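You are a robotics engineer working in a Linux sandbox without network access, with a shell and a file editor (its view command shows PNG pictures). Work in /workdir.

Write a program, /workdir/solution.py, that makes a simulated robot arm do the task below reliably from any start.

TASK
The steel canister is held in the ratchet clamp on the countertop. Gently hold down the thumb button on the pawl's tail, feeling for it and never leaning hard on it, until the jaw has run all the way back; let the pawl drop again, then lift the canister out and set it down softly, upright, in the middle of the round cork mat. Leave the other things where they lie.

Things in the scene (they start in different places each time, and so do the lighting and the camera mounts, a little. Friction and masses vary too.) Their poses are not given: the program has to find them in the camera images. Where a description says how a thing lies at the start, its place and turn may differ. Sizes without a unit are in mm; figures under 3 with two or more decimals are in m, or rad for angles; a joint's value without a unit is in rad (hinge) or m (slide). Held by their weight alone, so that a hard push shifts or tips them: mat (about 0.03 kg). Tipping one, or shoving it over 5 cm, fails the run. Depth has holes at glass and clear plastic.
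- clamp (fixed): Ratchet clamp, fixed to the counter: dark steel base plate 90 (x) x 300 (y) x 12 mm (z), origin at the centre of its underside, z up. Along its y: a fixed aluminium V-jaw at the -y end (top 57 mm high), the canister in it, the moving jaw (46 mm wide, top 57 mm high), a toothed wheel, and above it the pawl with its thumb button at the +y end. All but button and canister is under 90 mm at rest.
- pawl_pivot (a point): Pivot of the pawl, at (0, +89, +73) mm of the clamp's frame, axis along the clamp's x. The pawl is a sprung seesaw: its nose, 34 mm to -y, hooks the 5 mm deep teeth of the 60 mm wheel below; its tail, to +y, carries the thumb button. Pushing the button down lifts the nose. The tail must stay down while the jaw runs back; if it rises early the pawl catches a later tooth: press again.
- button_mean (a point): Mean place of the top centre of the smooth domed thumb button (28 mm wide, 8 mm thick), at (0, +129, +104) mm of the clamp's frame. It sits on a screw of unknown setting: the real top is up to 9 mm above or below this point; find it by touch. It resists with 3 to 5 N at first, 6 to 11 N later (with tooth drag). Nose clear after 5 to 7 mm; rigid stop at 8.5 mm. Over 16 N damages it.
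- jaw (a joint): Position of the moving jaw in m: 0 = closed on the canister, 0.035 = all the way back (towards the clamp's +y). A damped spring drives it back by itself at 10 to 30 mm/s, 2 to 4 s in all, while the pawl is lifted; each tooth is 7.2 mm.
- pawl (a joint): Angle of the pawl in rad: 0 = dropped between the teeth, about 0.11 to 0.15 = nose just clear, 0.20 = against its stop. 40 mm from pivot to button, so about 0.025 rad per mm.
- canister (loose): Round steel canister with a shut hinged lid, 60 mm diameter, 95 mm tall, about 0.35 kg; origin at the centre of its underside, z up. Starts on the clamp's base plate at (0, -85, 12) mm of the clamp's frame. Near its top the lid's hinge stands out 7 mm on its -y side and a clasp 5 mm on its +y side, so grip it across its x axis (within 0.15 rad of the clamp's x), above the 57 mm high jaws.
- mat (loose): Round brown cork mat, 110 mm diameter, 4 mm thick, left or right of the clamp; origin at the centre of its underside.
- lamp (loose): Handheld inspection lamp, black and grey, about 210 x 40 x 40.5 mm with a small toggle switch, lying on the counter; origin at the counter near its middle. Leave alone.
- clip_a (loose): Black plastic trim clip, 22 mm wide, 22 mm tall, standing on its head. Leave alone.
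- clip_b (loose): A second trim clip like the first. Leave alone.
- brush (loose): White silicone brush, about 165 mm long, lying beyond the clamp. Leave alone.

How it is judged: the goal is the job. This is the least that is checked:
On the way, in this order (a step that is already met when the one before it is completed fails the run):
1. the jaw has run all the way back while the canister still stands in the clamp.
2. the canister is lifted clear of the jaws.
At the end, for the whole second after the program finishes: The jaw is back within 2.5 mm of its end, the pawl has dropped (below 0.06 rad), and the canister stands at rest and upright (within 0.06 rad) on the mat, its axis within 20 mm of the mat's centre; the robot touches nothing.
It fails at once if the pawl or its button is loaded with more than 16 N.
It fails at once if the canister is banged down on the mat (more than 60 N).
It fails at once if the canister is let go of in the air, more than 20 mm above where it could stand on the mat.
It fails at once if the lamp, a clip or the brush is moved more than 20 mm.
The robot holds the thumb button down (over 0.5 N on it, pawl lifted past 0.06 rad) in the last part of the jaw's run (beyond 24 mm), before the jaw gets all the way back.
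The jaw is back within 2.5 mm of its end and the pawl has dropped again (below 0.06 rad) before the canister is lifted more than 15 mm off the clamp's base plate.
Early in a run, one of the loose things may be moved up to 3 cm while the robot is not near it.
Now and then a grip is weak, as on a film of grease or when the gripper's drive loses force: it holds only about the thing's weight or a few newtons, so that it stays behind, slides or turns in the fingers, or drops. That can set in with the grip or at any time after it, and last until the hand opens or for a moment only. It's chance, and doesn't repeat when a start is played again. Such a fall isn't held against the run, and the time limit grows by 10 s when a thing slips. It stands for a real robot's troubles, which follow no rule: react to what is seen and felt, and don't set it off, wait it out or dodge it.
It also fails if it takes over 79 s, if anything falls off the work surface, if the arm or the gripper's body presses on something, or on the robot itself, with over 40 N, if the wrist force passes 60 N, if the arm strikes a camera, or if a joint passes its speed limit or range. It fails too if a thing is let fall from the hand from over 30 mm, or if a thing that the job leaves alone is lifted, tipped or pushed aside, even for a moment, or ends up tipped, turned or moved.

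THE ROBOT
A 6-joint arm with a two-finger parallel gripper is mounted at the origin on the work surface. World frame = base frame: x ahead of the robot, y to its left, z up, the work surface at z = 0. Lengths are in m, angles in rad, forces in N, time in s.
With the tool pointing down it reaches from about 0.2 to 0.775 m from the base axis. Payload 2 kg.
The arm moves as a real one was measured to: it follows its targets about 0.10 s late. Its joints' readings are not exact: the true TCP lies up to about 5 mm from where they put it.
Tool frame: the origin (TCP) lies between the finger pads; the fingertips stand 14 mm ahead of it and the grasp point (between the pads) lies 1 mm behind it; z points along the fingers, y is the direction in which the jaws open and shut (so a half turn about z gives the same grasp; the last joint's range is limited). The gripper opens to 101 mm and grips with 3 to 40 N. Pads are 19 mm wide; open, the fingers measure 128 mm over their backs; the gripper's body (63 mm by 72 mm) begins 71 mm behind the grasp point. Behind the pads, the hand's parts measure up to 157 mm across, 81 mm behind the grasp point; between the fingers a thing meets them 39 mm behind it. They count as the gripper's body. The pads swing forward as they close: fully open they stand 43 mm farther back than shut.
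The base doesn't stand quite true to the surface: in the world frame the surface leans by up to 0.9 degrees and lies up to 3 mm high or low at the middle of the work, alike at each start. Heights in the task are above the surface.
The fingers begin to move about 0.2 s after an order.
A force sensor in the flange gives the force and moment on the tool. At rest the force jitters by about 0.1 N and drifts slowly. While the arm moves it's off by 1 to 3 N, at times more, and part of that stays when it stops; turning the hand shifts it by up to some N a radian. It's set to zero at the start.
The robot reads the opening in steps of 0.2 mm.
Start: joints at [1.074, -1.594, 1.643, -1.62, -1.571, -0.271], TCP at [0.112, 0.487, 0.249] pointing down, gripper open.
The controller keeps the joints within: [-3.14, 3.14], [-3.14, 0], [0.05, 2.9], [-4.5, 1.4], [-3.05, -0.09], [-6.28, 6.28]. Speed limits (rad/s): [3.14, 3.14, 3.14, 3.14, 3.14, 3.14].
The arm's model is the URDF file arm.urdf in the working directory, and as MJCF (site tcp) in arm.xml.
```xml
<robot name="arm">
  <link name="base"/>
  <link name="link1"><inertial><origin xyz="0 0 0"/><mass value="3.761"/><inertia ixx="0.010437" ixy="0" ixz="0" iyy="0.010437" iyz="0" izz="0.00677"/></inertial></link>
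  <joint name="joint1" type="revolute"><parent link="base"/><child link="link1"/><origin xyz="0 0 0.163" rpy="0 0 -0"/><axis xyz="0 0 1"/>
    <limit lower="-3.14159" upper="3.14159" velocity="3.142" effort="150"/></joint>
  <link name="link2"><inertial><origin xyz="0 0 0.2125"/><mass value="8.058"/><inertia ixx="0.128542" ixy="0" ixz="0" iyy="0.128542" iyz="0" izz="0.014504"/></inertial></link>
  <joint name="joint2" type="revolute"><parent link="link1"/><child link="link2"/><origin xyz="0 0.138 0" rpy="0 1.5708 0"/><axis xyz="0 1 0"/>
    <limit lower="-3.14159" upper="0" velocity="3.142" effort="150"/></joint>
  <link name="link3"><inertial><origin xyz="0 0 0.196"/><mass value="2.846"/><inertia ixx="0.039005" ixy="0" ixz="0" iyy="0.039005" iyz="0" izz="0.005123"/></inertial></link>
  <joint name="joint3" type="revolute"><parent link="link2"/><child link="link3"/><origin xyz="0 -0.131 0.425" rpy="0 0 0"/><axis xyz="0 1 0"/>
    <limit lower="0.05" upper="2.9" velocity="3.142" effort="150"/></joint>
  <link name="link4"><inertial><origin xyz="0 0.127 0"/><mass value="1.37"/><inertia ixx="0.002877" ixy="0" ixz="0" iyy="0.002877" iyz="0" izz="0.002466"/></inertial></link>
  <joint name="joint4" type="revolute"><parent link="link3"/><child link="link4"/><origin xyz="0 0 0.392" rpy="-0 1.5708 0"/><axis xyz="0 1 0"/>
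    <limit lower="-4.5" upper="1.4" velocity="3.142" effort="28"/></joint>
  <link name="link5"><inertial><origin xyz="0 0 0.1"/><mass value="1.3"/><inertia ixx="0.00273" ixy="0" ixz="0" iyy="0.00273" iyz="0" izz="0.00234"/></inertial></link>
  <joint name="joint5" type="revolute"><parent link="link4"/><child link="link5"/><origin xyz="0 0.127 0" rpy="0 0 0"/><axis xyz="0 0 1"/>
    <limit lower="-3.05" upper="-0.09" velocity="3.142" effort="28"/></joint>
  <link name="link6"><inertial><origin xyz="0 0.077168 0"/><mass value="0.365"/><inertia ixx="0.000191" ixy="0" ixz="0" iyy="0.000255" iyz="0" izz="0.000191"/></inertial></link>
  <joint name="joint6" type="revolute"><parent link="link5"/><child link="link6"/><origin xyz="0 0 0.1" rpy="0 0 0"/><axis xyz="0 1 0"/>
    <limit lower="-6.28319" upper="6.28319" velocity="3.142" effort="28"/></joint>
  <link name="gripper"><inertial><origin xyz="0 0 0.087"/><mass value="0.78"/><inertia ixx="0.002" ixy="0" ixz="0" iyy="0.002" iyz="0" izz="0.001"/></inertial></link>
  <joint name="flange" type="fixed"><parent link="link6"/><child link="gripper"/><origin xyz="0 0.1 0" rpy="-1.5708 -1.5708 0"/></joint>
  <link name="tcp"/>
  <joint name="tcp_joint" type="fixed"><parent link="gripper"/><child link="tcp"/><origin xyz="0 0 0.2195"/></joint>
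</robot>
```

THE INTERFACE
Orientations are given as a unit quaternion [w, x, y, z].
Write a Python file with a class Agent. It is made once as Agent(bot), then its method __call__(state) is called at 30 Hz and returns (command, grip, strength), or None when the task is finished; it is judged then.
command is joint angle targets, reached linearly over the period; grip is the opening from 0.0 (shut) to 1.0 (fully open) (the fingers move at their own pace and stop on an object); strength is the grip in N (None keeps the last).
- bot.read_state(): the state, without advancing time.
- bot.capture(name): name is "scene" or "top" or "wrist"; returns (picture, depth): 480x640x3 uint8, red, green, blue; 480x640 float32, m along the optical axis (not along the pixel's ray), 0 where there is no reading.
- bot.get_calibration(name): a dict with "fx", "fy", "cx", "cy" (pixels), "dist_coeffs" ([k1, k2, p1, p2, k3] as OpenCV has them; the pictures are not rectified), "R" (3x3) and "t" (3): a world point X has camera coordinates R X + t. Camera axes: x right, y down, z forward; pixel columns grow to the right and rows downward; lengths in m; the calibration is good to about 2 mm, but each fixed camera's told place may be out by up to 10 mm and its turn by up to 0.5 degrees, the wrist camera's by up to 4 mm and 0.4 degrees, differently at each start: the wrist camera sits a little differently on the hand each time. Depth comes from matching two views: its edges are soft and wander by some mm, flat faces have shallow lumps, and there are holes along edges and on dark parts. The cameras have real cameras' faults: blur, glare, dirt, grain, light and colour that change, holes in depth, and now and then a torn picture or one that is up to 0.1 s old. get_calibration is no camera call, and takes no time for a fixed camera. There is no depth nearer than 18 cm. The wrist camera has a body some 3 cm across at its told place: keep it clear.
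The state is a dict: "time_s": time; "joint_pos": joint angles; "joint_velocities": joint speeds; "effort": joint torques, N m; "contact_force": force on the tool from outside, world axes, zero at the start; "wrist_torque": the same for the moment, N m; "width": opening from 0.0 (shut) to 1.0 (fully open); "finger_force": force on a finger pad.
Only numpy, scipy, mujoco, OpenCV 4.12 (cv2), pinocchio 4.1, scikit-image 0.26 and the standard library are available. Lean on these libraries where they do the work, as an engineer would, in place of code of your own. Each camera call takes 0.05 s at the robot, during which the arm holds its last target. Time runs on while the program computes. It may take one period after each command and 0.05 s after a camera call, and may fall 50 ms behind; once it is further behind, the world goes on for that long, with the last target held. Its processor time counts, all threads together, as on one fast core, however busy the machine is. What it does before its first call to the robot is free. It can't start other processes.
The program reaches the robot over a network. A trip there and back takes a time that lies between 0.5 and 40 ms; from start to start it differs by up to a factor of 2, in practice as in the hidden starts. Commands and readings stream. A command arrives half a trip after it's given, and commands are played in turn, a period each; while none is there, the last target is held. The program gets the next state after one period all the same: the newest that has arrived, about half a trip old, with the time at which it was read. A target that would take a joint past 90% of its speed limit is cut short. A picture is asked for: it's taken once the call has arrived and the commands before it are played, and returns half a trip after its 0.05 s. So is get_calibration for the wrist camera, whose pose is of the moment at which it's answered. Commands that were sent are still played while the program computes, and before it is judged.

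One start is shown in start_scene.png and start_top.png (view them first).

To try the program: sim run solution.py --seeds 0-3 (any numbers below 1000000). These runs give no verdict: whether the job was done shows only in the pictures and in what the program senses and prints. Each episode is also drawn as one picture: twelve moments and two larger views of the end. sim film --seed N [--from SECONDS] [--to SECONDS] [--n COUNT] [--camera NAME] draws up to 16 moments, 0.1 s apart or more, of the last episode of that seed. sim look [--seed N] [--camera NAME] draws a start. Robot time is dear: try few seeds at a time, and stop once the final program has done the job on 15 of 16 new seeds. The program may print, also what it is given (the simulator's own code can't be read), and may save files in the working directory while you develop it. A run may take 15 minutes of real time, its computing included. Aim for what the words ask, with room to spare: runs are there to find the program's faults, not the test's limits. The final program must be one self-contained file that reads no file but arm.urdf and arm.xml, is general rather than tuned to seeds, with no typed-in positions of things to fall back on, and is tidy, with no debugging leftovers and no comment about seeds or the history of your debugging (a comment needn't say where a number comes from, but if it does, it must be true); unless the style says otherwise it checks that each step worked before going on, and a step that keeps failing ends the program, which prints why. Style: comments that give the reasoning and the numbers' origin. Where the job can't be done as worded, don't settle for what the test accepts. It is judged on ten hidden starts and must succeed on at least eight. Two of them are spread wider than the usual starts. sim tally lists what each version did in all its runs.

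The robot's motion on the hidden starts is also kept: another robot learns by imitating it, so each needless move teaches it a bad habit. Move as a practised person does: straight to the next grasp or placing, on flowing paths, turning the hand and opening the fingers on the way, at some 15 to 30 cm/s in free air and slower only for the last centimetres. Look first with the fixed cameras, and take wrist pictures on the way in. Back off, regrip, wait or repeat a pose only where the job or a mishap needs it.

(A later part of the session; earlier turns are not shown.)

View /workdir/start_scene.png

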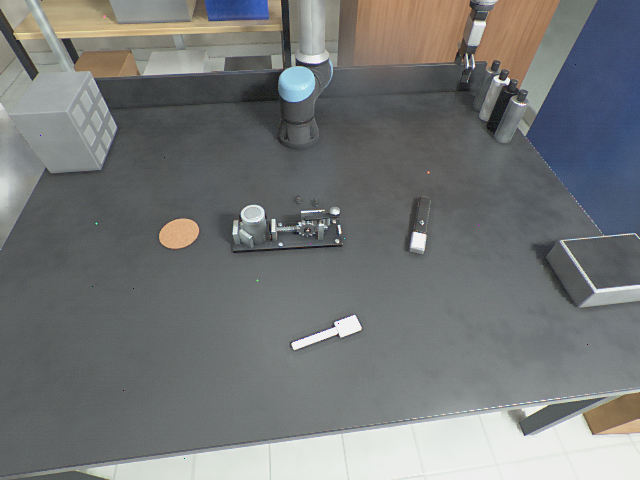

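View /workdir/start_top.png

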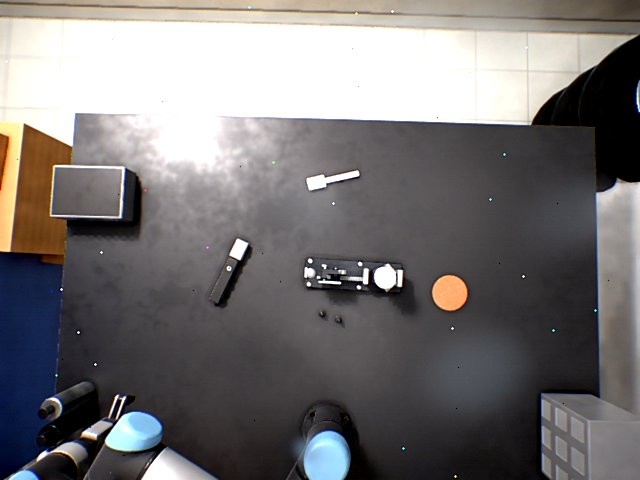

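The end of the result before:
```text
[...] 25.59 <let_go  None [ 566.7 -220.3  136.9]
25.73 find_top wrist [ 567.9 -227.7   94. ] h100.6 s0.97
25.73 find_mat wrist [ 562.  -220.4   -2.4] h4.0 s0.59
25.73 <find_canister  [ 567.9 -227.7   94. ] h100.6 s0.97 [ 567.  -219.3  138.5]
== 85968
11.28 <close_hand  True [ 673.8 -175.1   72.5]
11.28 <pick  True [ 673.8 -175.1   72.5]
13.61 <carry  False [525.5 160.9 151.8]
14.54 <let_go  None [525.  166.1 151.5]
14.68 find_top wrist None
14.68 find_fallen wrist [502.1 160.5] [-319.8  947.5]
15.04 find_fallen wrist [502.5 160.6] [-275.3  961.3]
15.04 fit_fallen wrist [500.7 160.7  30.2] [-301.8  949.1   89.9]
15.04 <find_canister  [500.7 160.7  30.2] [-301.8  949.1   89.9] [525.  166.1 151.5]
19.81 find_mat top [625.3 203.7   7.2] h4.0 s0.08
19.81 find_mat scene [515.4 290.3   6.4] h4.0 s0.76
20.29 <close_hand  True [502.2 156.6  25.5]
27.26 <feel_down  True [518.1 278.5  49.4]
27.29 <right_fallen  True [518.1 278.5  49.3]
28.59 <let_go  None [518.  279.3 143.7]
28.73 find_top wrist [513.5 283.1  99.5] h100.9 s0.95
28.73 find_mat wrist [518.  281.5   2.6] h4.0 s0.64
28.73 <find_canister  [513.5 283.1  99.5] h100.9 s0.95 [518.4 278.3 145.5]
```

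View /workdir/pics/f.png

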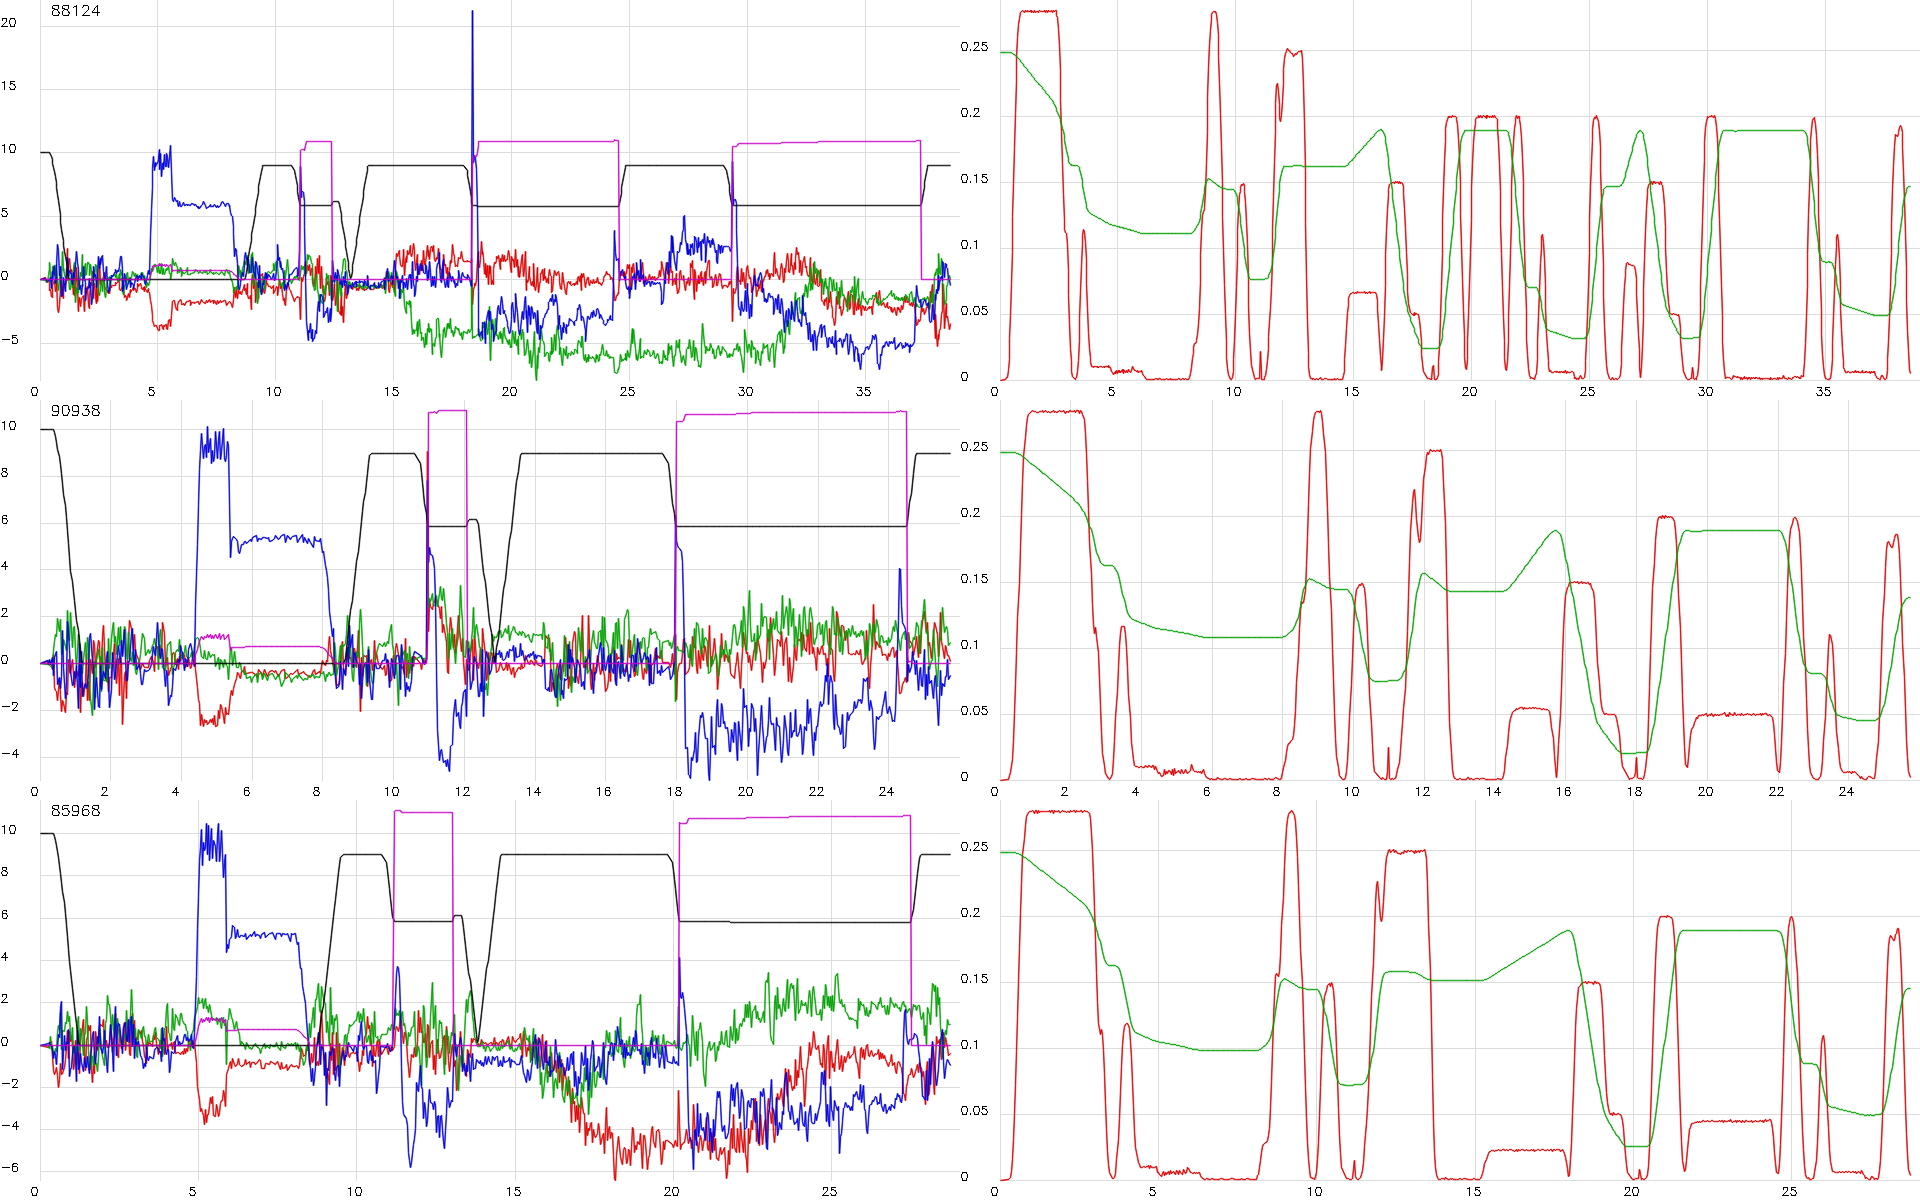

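```bash
cd /workdir; sed -n '1,62p;/^class Agent/,$p' solution.py; awk 'length>105' solution.py
```

View /workdir/pics/film_24_6.png

```text
"""Free a canister from a ratchet clamp and stand it on a cork mat.

The fixed cameras say roughly where things are; one wrist picture just short of
each touch (button, canister, mat) says exactly; the last millimetres are felt.
The hand keeps one attitude throughout: fingers down, jaws across the clamp's x,
wrist camera on the clamp's +y side, which is close to how the arm starts. Only
a canister that has slipped out and fallen over makes it turn.

Units are m, rad, N and s. "Height" is above the counter, "z" is in the base
frame. Numbers marked (task) are from the task's description, and those marked
(measured) were read from the cameras or the force sensor in trial runs.
"""
from collections import deque, namedtuple

import cv2
import mujoco
import numpy as np
from scipy.ndimage import gaussian_filter1d, uniform_filter1d
from scipy.optimize import least_squares
from scipy.spatial.transform import Rotation

DT = 1 / 30
UP = np.array([0.0, 0.0, 1.0])

# The things (task).
CAN_RADIUS, CAN_HEIGHT = 0.030, 0.095
MAT_RADIUS, MAT_HEIGHT = 0.055, 0.004
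BUTTON_RADIUS, BUTTON_HEIGHT = 0.014, 0.104
CAN_TO_BUTTON = 0.214           # clamp y from -85 to +129 mm
PIVOT_HEIGHT, PAWL_ARM = 0.073, 0.040
JAW_HEIGHT, JAW_TRAVEL = 0.057, 0.035
JAW_SLOWEST, JAW_LONGEST = 0.010, 4.0   # least speed and longest time of its run
# Details of the clamp, along its y from the canister's axis (measured).
JAW_BACK_FACE = 0.056           # with the jaw closed
PAWL_TOP_SPOT = (0.008, 0.145)  # x, y of a flat spot on the pawl above its nose
PAWL_TOP_HEIGHT = 0.088         # height of that spot with the pawl dropped

# The hand.
FULL_OPENING, TIP_AHEAD, PAD_HALF_WIDTH = 0.101, 0.014, 0.0095   # (task)
SHUT_TIPS_WIDTH = 0.0255        # over both fingertips (measured)
OPEN = 0.9                      # leaves 15 mm on each side of the canister
GRIP_FORCE = 40.0               # the most there is: smooth steel, and it can't be crushed
# TCP below the lid. The palm, 40 mm behind the TCP, then clears the lid by 10 mm,
# and the fingertips stay more than 5 mm above the jaws even if fully forward.
GRIP_DEPTH = 0.030

# Motion.
CRUISE, ACCEL, TURN_RATE = 0.28, 0.8, 1.2
# Creeping speeds. The arm runs on for 0.15 s after a touch: the button gives, the mat doesn't.
FEEL_BUTTON, FEEL_MAT = 0.010, 0.006
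TOUCH_FORCE = 2.2               # the force wanders under 1 N at those speeds (measured)
BUMP_FORCE = 20.0               # half of what the arm may press with
# The nose is clear by 7 mm and the stop is at 8.5 mm (task): hold between them.
PRESS_DEPTH, PRESS_SPEED = 0.0075, 0.005
PRESS_FORCE_MAX = 13.0          # between the 11 N it may take and the 16 N that harm it
TRIES = 3

# Where the fixed cameras search: the arm's reach in front of its base.
WORK_CENTRE, WORK_HALF = np.array([0.52, 0.0]), np.array([0.32, 0.58])

Disc = namedtuple("Disc", "top height score")   # top: its centre in the base frame
Clamp = namedtuple("Clamp", "can button")       # xy of the two, which fix its pose
class Agent:
    """The job is one generator; each `yield` is one control period."""

    def __init__(self, bot):
        self.bot, self.arm = bot, Arm()
        self.grip = 1.0
        self.forces = deque(maxlen=12)
        self.job = self.run()

    def __call__(self, state):
        self.state = state
        self.forces.append(np.array(state["contact_force"]))
        try:
            next(self.job)
        except StopIteration:
            return None
        except Failure as why:
            print(f"stopped: {why}")
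            return None
        return self.q, self.grip, GRIP_FORCE

    def run(self):
        self.set_up()
        self.survey()
        for _ in range(TRIES):
            yield from self.free_jaw()
            can = yield from self.check_clamp()
            if can:
                break
        else:
            raise Failure("the jaw does not stay back with the pawl dropped")
        for _ in range(TRIES + 2):   # righting a fallen canister may take two of these
            if isinstance(can, Lying):
                placed = yield from self.right_fallen(can)
            else:
                placed = ((yield from self.pick(can)) and (yield from self.carry())
                          and (yield from self.set_down()))
            yield from self.let_go(placed)
            can = yield from self.find_canister()
            if self.is_on_mat(can):
                return
        raise Failure("the canister would not stay in the hand or on the mat")

    # ----- senses

    def set_up(self):
        self.q = np.array(self.state["joint_pos"])
        self.pos, self.rot = self.arm.fk(self.q)   # the commanded pose, from here on
        self.velocity = np.zeros(3)
        self.lenses, self.mounts = {}, {}
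        for name in ("top", "scene", "wrist"):
            cal = self.bot.get_calibration(name)
            rot = np.array(cal["R"]).T
            self.lenses[name], self.mounts[name] = Lens(cal), (rot, -rot @ cal["t"])
        rot, pos = self.mounts["wrist"]   # kept in the tool's frame
        self.mounts["wrist"] = self.rot.T @ rot, self.rot.T @ (pos - self.pos)

    def look(self, name):
        picture, depth = self.bot.capture(name)
        rot, pos = self.mounts[name]
        if name == "wrist":
            self.eye_pose = p, r = self.arm.fk(self.bot.read_state()["joint_pos"])
            rot, pos = r @ rot, p + r @ pos
        return View(picture, depth, self.lenses[name], rot, pos)

    def look_closely(self):
        """A wrist picture, once the arm has caught up: pictures can be 0.1 s old."""
        yield from self.wait(4 * DT)
        return self.look("wrist")

    def near_hand(self, view, low, high):
        """The wrist picture's points within a box of the tool's frame, in that frame."""
        p, r = self.eye_pose
        points = cv2.transform(view.points, np.column_stack([r.T, -r.T @ p]))
        return points[cv2.inRange(points, low, high) > 0]

    @property
    def tcp(self):
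        return self.arm.fk(self.state["joint_pos"])[0]

    @property
    def opening(self):
        return self.state["width"] * FULL_OPENING

    def settled_force(self):
        """The force of 0.1 to 0.4 s ago: the sensor's zero shifts with every move."""
        return np.median(list(self.forces)[:-3], axis=0)

    def survey(self):
        """Find the clamp and the mat with the fixed cameras.

        A fixed camera's error is nearly the same all over the counter, so the mat's
        place is kept as an offset from the canister's start, which the wrist camera
        will pin down.
        """
        self.seen, self.jaw_zero, self.mat_offset = {}, None, None
        for _ in range(TRIES):
            mats = {}
            for name in ("top", "scene"):
                view = self.look(name)
                clamp = view.find_clamp()
                if clamp:
                    self.seen[name] = clamp
                    mats[name] = view.find_mat(WORK_CENTRE, WORK_HALF, 0.003)
                    if name == "scene":
                        self.jaw_zero = view.jaw_position(clamp)
            self.note_mat(mats)
            if self.jaw_zero is not None and self.mat_offset is not None:
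                break
        if not self.seen or self.mat_offset is None:
            raise Failure(f"neither fixed camera shows the {'mat' if self.seen else 'clamp'}")
        self.clamp = Clamp(*np.mean(list(self.seen.values()), axis=0))

    def note_mat(self, mats):
        """Go by the camera that shows the mat best, and by the other too if it agrees."""
        found = sorted(((mat.top[:2] - self.seen[name].can, mat.score)
                        for name, mat in mats.items() if mat.score > 0.35), key=lambda f: -f[1])
        if found:
            offsets, scores = zip(*(f for f in found if np.linalg.norm(f[0] - found[0][0]) < 0.02))
            self.mat_offset = np.average(offsets, axis=0, weights=scores)

    def relocate_mat(self):
        """The mat may have been moved by up to 3 cm since the survey."""
        self.note_mat({name: self.look(name).find_mat(clamp.can + self.mat_offset, 0.045, 0.002)
                       for name, clamp in self.seen.items()})
        self.mat = self.counter.point(self.clamp.can + self.mat_offset, MAT_HEIGHT)

    def sight_mat(self, view):
        """Sharpen the mat's place with a wrist picture; the canister hides part of its rim."""
        mat = view.find_mat(self.mat, 0.025, 0.001)
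        self.mat = mat.top if mat.score > 0.25 else view.point(self.mat, MAT_HEIGHT)

    def trim_wrist_camera(self, view):
        """Correct the wrist camera's place by where it shows the shut fingertips.

        Returns the shift, in the base frame, that this gives to what `view` shows.
        """
        tips = self.near_hand(view, (0.002, -0.022, -0.004), (0.017, 0.022, 0.008))
        shift = np.zeros(3)
        if len(tips) > 150:
            shift[0] = PAD_HALF_WIDTH - np.median(tips[:, 0])
            left, right = np.percentile(tips[:, 1], [2, 98])
            if abs(right - left - SHUT_TIPS_WIDTH) < 0.003:
                shift[1] = -(left + right) / 2
        rot, pos = self.mounts["wrist"]
        self.mounts["wrist"] = rot, pos + shift
        return self.eye_pose[1] @ shift

    def held_canister(self, view):
        """Middle of the held canister's underside, and its axis, in the tool's frame.

        The lid is too near for depth, but the lower wall shows: a line through it
        tells whether the canister has slid or turned about the pads' axis.
        """
        wall = self.near_hand(view, (0.005, -0.008, 0.010), (0.065, 0.008, 0.105))
        p, r = self.eye_pose
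        world = wall @ r.T + p
        wall = wall[world[:, 2] - world[:, :2] @ view.plane[:2] - view.plane[2] > MAT_HEIGHT + 0.003]
        if len(wall) < 150:
            return None
        vx, vz, x, z = cv2.fitLine(wall[:, [0, 2]].copy(), cv2.DIST_HUBER, 0.001, 1e-4, 1e-3).ravel()
        axis = np.sign(vz) * np.array([vx, 0, vz])
        outward = np.array([axis[2], 0, -axis[0]])
        offsets = wall - [x, 0, z]
        down = np.percentile((offsets @ axis)[np.abs(offsets @ outward) < 0.002], 99)
        down += 0.003   # the depth blurs away the wall's last millimetres (measured)
        return np.array([x, 0, z]) + down * axis - CAN_RADIUS * outward, axis

    # ----- motion

    def step(self, pos, rot=None):
        self.velocity = (pos - self.pos) / DT
        self.pos, self.rot = pos, self.rot if rot is None else rot
        self.q = self.arm.ik(self.pos, self.rot, self.q)
        yield

    def wait(self, seconds):
        for _ in range(round(seconds / DT)):
            yield from self.step(self.pos)

    def brake(self):
        velocity = self.velocity
        for share in np.linspace(1, 0, 7)[1:]:
            yield from self.step(self.pos + share * velocity * DT)

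    def split_turn(self, rot):
        """The turn to `rot` as a yaw about the vertical and a tilt in the tool's frame."""
        now, then = self.rot[:, 1], rot[:, 1]   # the jaws' direction, always about level
        yaw = np.arctan2(np.cross(now, then)[2], now[:2] @ then[:2])
        # Joint 6 turns by about -yaw; go the long way round if it would get near its 6.28.
        if abs(yaw) > 0.5 and abs(self.q[5] - yaw) > max(5.0, abs(self.q[5])):
            yaw -= np.copysign(2 * np.pi, yaw)
        yawed = Rotation.from_rotvec(yaw * UP).as_matrix() @ self.rot
        return yaw, Rotation.from_matrix(yawed.T @ rot).as_rotvec()

    def move(self, corners, rot=None, speed=CRUISE, blend=0.04,
             slow_start=(0, 0), slow_end=(0, 0), until=lambda: False):
        """Go by way of `corners`, turning on the way. True if `until` ended it early."""
        corners = [self.pos] + list(corners)
        start = Rotation.from_matrix(self.rot)
        yaw, tilt = self.split_turn(self.rot if rot is None else rot)
        length = np.linalg.norm(np.diff(corners, axis=0), axis=1).sum()
        speed = min(speed, max(length, 0.002) * TURN_RATE / (np.linalg.norm([yaw, *tilt]) + 1e-9))
        zero = self.forces[-1]
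        for pos, share in zip(*plan_path(corners, speed, blend, slow_start, slow_end)):
            turned = Rotation.from_rotvec(share * yaw * UP) * start * Rotation.from_rotvec(share * tilt)
            yield from self.step(pos, turned.as_matrix())
            if until():
                return True
            if np.linalg.norm(self.forces[-1] - zero) > BUMP_FORCE:
                yield from self.step(self.tcp)   # take the load off before stopping
                raise Failure(f"the hand met something at {np.round(self.tcp, 3)}")
        return False

    def feel_down(self, target, above, below, speed, rot=None, unless=lambda: False):
        """Come down on `target`, creeping from `above` it to `below` it. True on a touch."""
        creep = deque([self.settled_force()[2]] * 3, maxlen=15)

        def touched():
            force = self.forces[-1][2]
            creeping = self.tcp[2] < target[2] + above + 0.001
            # While the arm is still quick the force is off by up to 3 N (task).
            if force - np.median(creep) > TOUCH_FORCE + (0 if creeping else 3):
                self.force_zero = np.median(creep)
                return True
            if creeping:
                creep.append(force)
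            return unless()

        corner = target + UP * (above + 0.4 * max(0, self.pos[2] - target[2] - above))
        return (yield from self.move([corner, target - below * UP], rot, 0.12, blend=0.012,
                                     slow_end=(above + below, speed), until=touched))

    # ----- the button

    def free_jaw(self):
        """Press the button, and hold it until the jaw has run back."""
        # From 45 mm above it the whole button shows past the shut fingers.
        self.grip = 0.0
        along = flat(clamp_axes(self.clamp)[1])
        hover = flat(self.clamp.button) + UP * (BUTTON_HEIGHT + TIP_AHEAD + 0.045)
        yield from self.move([hover + 0.04 * UP, hover], hand_down(along), blend=0.15)
        for _ in range(TRIES):
            view = yield from self.look_closely()
            button = view.find_top(self.clamp.button, 0.020, 0.001, BUTTON_RADIUS)
            if button.score > 0.3:
                break
            yield from self.move([self.pos - 0.012 * along])   # the fingers hide it
        else:
            raise Failure("the wrist camera does not show the button")
        top = button.top + self.trim_wrist_camera(view)
        self.clamp = Clamp(self.clamp.can + top[:2] - self.clamp.button, top[:2])

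        # As the dome tips, its highest point wanders towards the pivot: aim 2 mm that way.
        # Its height is good to the wrist camera's 4 mm and a little more.
        target = top + TIP_AHEAD * UP - 0.002 * along
        if not (yield from self.feel_down(target, 0.007, 0.010, FEEL_BUTTON)):
            raise Failure("the button was not felt where it was seen")
        self.touch = np.r_[self.pos[:2], self.tcp[2]]
        # The button swings about the pivot below it; going along saves rubbing on it.
        way = along * (button.height - PIVOT_HEIGHT) / PAWL_ARM - UP
        yield from self.press(way, PRESS_DEPTH, PRESS_SPEED)
        yield from self.hold(way)

    def button_load(self):
        return self.forces[-1][2] - self.force_zero

    def press(self, way, depth, speed):
        """Push on to `depth` below the first touch, giving way if the load gets high."""
        for _ in range(round(3 / DT)):
            left = depth - (self.touch[2] - self.pos[2])
            if self.button_load() > PRESS_FORCE_MAX:
                yield from self.step(self.pos - way * 0.001 * DT)
            elif left > 1e-5:
                yield from self.step(self.pos + way * min(left, speed * DT))
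            else:
                return

    def hold(self, way):
        """Keep the button down, and watch the jaw with the scene camera."""
        depth = PRESS_DEPTH
        since = self.state["time_s"]
        release, last, back = since + JAW_LONGEST + 0.3, None, 0
        while self.state["time_s"] < release:
            yield from self.wait(0.1)
            now = self.state["time_s"]
            if self.button_load() > PRESS_FORCE_MAX:
                depth -= 0.0002
                yield from self.step(self.pos - 0.0002 * way)
            jaw = None if self.jaw_zero is None else self.look("scene").jaw_position(self.seen["scene"])
            if jaw is None:
                continue   # unseen, it gets the longest time it can need
            jaw -= self.jaw_zero
            # Two pictures must agree; then allow for the rest of the run and 2 mm of error.
            back = back + 1 if jaw > JAW_TRAVEL - 0.004 else 0
            if back >= 2:
                release = min(release, now + max(0, JAW_TRAVEL + 0.002 - jaw) / JAW_SLOWEST)
            elif last is None or jaw > last + 0.003:
                last, since = jaw, now
            elif now - since > 0.8 and depth < PRESS_DEPTH + 0.0009:
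                depth += 0.0005   # it isn't running: the nose is still in the teeth
                yield from self.press(way, depth, 0.001)
                since = self.state["time_s"]
                release = since + JAW_LONGEST + 0.3

    def check_clamp(self):
        """Let the button up and go to the canister. Returns it if the clamp is open."""
        def open_when_clear():
            if self.tcp[2] > self.touch[2] + 0.005:
                self.grip = OPEN

        # From 20 mm short of the canister, the pawl and the jaw show as well.
        along = flat(clamp_axes(self.clamp)[1])
        hover = flat(self.clamp.can) + 0.020 * along + 0.145 * UP
        yield from self.move([self.touch + 0.002 * UP, flat(self.touch) + 0.155 * UP, hover],
                             slow_start=(0.009, 0.03), until=open_when_clear)
        for _ in range(TRIES):
            view = yield from self.look_closely()
            can = view.find_top(self.clamp.can, 0.020, 0.001, CAN_RADIUS)
            if can.score > 0.4:
                self.clamp, self.counter = Clamp(can.top[:2], self.clamp.button), view
                self.grip_attitude = hand_down(clamp_axes(self.clamp)[1])
                jaw, pawl = view.jaw_position(self.clamp), view.pawl_lift(self.clamp)
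                if jaw is not None and pawl is not None:
                    # The task's limits: 2.5 mm, and 0.06 rad, which lifts that spot by 1.7 mm.
                    if jaw > JAW_TRAVEL - 0.0025 and pawl < 0.0015:
                        return can
                    print(f"jaw at {1e3 * jaw:.1f} mm, pawl up {1e3 * pawl:.1f} mm: pressing again")
                    return None
            yield from self.move([self.pos + 0.008 * (along + UP)])
        raise Failure("the wrist camera does not show the canister, the jaw and the pawl")

    # ----- the canister

    def pick(self, can):
        """Grip the standing canister from above. True if it is between the pads."""
        yield from self.move([can.top + 0.015 * UP, can.top - GRIP_DEPTH * UP], self.grip_attitude,
                             0.15, blend=0.02)
        gripped = yield from self.close_hand()
        if not gripped and self.opening > 2 * CAN_RADIUS:
            # A fall has spun it, and a pad is on its hinge or clasp: next time go crosswise.
            self.grip_attitude = hand_down(self.rot[:, 1])
        return gripped

    def close_hand(self):
        self.grip = 0.0
        yield from self.wait(0.1)
        self.relocate_mat()   # the arm is at rest anyway while the fingers close
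        openings = deque(maxlen=4)
        for _ in range(round(2 / DT)):
            yield from self.wait(DT)
            openings.append(self.opening)
            if len(openings) == 4 and np.ptp(openings) < 0.0005 and self.state["finger_force"] > 1:
                break
        self.held_opening = self.opening
        return abs(self.opening - 2 * CAN_RADIUS) < 0.004

    def lost_it(self):
        return self.opening < self.held_opening - 0.005

    def carry(self):
        """Lift the canister and bring it to 40 mm above the mat. False if it slips out."""
        axes = clamp_axes(self.clamp)
        x, y = flat(axes[0]), flat(axes[1])
        standing = (CAN_HEIGHT - GRIP_DEPTH) * UP
        hover = self.mat + standing + 0.040 * UP
        start, goal = ((p[:2] - self.clamp.can) @ axes.T for p in (self.pos, self.mat))
        # Straight up until it is above the jaws, easing 3 mm out of the V; the underside
        # then travels 100 mm high, which clears them even if it has slid in the fingers.
        level = self.counter.point(self.pos, 0.100)[2] + standing[2]
        corners = [flat(self.pos) + 0.003 * y + level * UP]
        # The pawl and button stand higher and can't take a knock: pass beside them.
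        # They stand from 110 to 230 mm along; 95 mm aside, the canister is off the plate too.
        for along in sorted((0.110, 0.230), key=lambda a: abs(a - start[1])):
            if (start[1] - along) * (goal[1] - along) < 0:
                across = np.interp(along, *np.array(sorted([start[::-1], goal[::-1]], key=tuple)).T)
                side = np.sign(start[0] if abs(start[0]) > 0.04 else goal[0]) or 1
                corners.append(flat(self.clamp.can) + along * y + level * UP
                               + side * max(side * across, 0.095) * x)
        corners += [hover + 0.035 * UP, hover]
        if (yield from self.move(corners, speed=0.25, slow_start=(0.006, 0.04), until=self.lost_it)):
            yield from self.brake()
            return False
        return True

    def set_down(self):
        """Lower the canister on the mat's middle until the mat is felt. False if it slips out."""
        for _ in range(TRIES + 1):
            view = yield from self.look_closely()
            held = self.held_canister(view)
            if self.lost_it():
                return False
            if held is None:
                continue
            self.sight_mat(view)
            foot, axis = held
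            p, r = self.eye_pose
            if (p + r @ foot - self.mat)[2] < 0.004:
                return True   # it has slid down and stands already
            # Stand it upright again if it has turned in the fingers.
            lean = Rotation.align_vectors([-UP], [self.rot @ axis])[0]
            rot = lean.as_matrix() @ self.rot if lean.magnitude() > 0.05 else self.rot
            target = self.mat - rot @ foot
            touched = yield from self.feel_down(target, 0.003, 0.005, FEEL_MAT, rot, self.lost_it)
            if self.lost_it():
                return False
            if touched:
                yield from self.ease_off()
                if self.tcp[2] < target[2] + 0.005:
                    return True
        raise Failure("the canister could not be stood on the mat")

    def ease_off(self):
        """Take back the overrun after a touch: the target goes to where the arm really is."""
        yield from self.step(np.r_[self.pos[:2], self.tcp[2]])

    # ----- a canister that has slipped out and fallen over

    def right_fallen(self, can):
        """One step towards standing the fallen canister on the mat. False if it slips out.

        The hand takes it leaning 45 degrees over the lid's end, so that after the
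        quarter turn it leans no more than that the other way. Where the arm can't
        lean that way, the canister is first laid on the mat, turned to suit.
        """
        def leaning(lid, back):
            """That grip, given where the lid and the side that lay uppermost point."""
            x, z = unit(back - lid), -unit(back + lid)
            return np.column_stack([x, np.cross(z, x), z])

        # At the mat the hand leans away from the clamp, and sideways as seen from the
        # base: the arm neither folds up nor has to stretch.
        away = unit(np.cross(UP, flat(self.mat)))
        away *= np.sign(away[:2] @ (self.mat[:2] - self.clamp.can))
        if self.can_lean(can):
            take, put = leaning(can.axis, unit(UP - can.axis * can.axis[2])), leaning(UP, away)
            middle_up = CAN_HEIGHT / 2
        else:
            take, put, middle_up = hand_down(-can.axis), hand_down(-away), CAN_RADIUS

        # Grip the middle, clear of the clasp. At this opening the fingertips are 3.5 mm
        # ahead of the TCP (measured), so this puts them 10 mm past the axis.
        ahead = 0.0065
        grasp = can.middle + ahead * take[:, 2]
        ready = grasp - 0.06 * take[:, 2]
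        high = 0.19 * UP   # the canister clears the button however it is turned
        yield from self.move([flat(ready) + high], take)
        yield from self.move([ready, grasp], speed=0.15, slow_end=(0.03, 0.05))
        if not (yield from self.close_hand()):
            return False

        target = self.mat + middle_up * UP + ahead * put[:, 2]
        for corner, rot in ((flat(grasp) + high, None), (flat(target) + high, put),
                            (target + 0.040 * UP, None)):
            if (yield from self.move([corner], rot, 0.2, until=self.lost_it)):
                yield from self.brake()
                return False
        yield from self.wait(0.3)   # turning the hand has shifted the force sensor's zero
        touched = yield from self.feel_down(target, 0.008, 0.012, FEEL_MAT, unless=self.lost_it)
        if self.lost_it():
            return False
        if not touched:
            raise Failure("the mat was not felt under the canister")
        yield from self.ease_off()
        # It lay with hinge and clasp to the sides, like the pads: a new grip goes crosswise.
        self.grip_attitude = hand_down(self.rot[:, 1])
        return True

    def can_lean(self, can):
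        """Is there room for the hand and the arm over the lid's end?"""
        # The wrist is 0.32 m up the leaning hand, so 0.23 m out.
        wrist = np.linalg.norm((can.middle + 0.23 * can.axis)[:2])
        # The hand's body is lower than the button for the first 0.13 m, and 0.16 m wide.
        body = can.middle[:2] + np.outer([0.06, 0.13], can.axis[:2])
        x, y = ((body - self.clamp.can) @ clamp_axes(self.clamp).T).T
        over_clamp = np.any((np.abs(x) < 0.11) & (y > -0.09) & (y < 0.28))
        return 0.40 < wrist < 0.75 and not over_clamp

    # ----- letting go, and checking

    def let_go(self, placed):
        """Open the hand and rise clear, fingers down."""
        if not placed:
            print("the canister is not in the fingers: fetching it again")
        self.grip = OPEN
        for _ in range(round(1.5 / DT)):
            yield from self.wait(DT)
            if self.opening > 2 * CAN_RADIUS + 0.012:
                break
        # From 45 mm above, the lid shows whole and is far enough for depth.
        clear = self.counter.point(self.pos, CAN_HEIGHT + MAT_HEIGHT + 0.045)
        corners = [np.r_[self.pos[:2], max(self.pos[2], clear[2])]]
        fingers = self.rot[:, 2]
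        if fingers[2] > -0.95:   # a leaning hand first backs off along its fingers
            corners.insert(0, self.pos - 0.06 * fingers)
        level = Rotation.align_vectors([-UP], [fingers])[0].as_matrix() @ self.rot
        yield from self.move(corners, level, 0.2)

    def find_canister(self):
        """The loose canister, standing (a Disc) or Lying, as the wrist camera shows it."""
        for attempt in range(TRIES + 2):
            view = yield from self.look_closely()
            can = view.find_top(self.pos, 0.12, 0.002, CAN_RADIUS)
            if can.score > 0.75:
                self.sight_mat(view)
                return can
            fallen = view.find_fallen(self.pos, 0.2)
            if fallen:
                yield from self.wait(0.3)   # it may still be rolling
                view = self.look("wrist")
                again = view.find_fallen(self.pos, 0.2)
                if not again or np.linalg.norm(again[0] - fallen[0]) > 0.003:
                    continue
                can = view.fit_fallen(*again)
                if can:
                    return can
            spot = fallen[0] if fallen else self.spot_canister()
            if spot is not None:
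                # Put it in front of the fingers, and see it from another side each time.
                view_from = self.rot[:2, :2] @ [-0.05, 0.04 * (attempt % 3 - 1) * (attempt > 0)]
                yield from self.move([np.r_[spot + view_from, 0.17]])
        raise Failure("the canister is not seen standing, nor lying clear with its lid end showing")

    def spot_canister(self):
        """Rough xy of the canister, standing or fallen, from the fixed cameras."""
        for name, clamp in self.seen.items():
            view = self.look(name)
            can = view.find_top(WORK_CENTRE, WORK_HALF, 0.003, CAN_RADIUS)
            found = (can.top[:2],) if can.score > 0.5 else view.find_fallen(WORK_CENTRE, WORK_HALF)
            if found:
                return found[0] + self.clamp.can - clamp.can
        return None

    def is_on_mat(self, can):
        """Upright on the mat, within half of the 20 mm allowed?"""
        if isinstance(can, Lying):
            return False
        off = np.linalg.norm((can.top - self.mat)[:2])
        if off > 0.010 or abs(can.height - CAN_HEIGHT - MAT_HEIGHT) > 0.005:
            return False
        print(f"done: the canister stands {1e3 * off:.1f} mm from the mat's centre")
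        return True
        back = cv2.morphologyEx(back, cv2.MORPH_OPEN, cv2.getStructuringElement(cv2.MORPH_ELLIPSE, (9, 9)))
```

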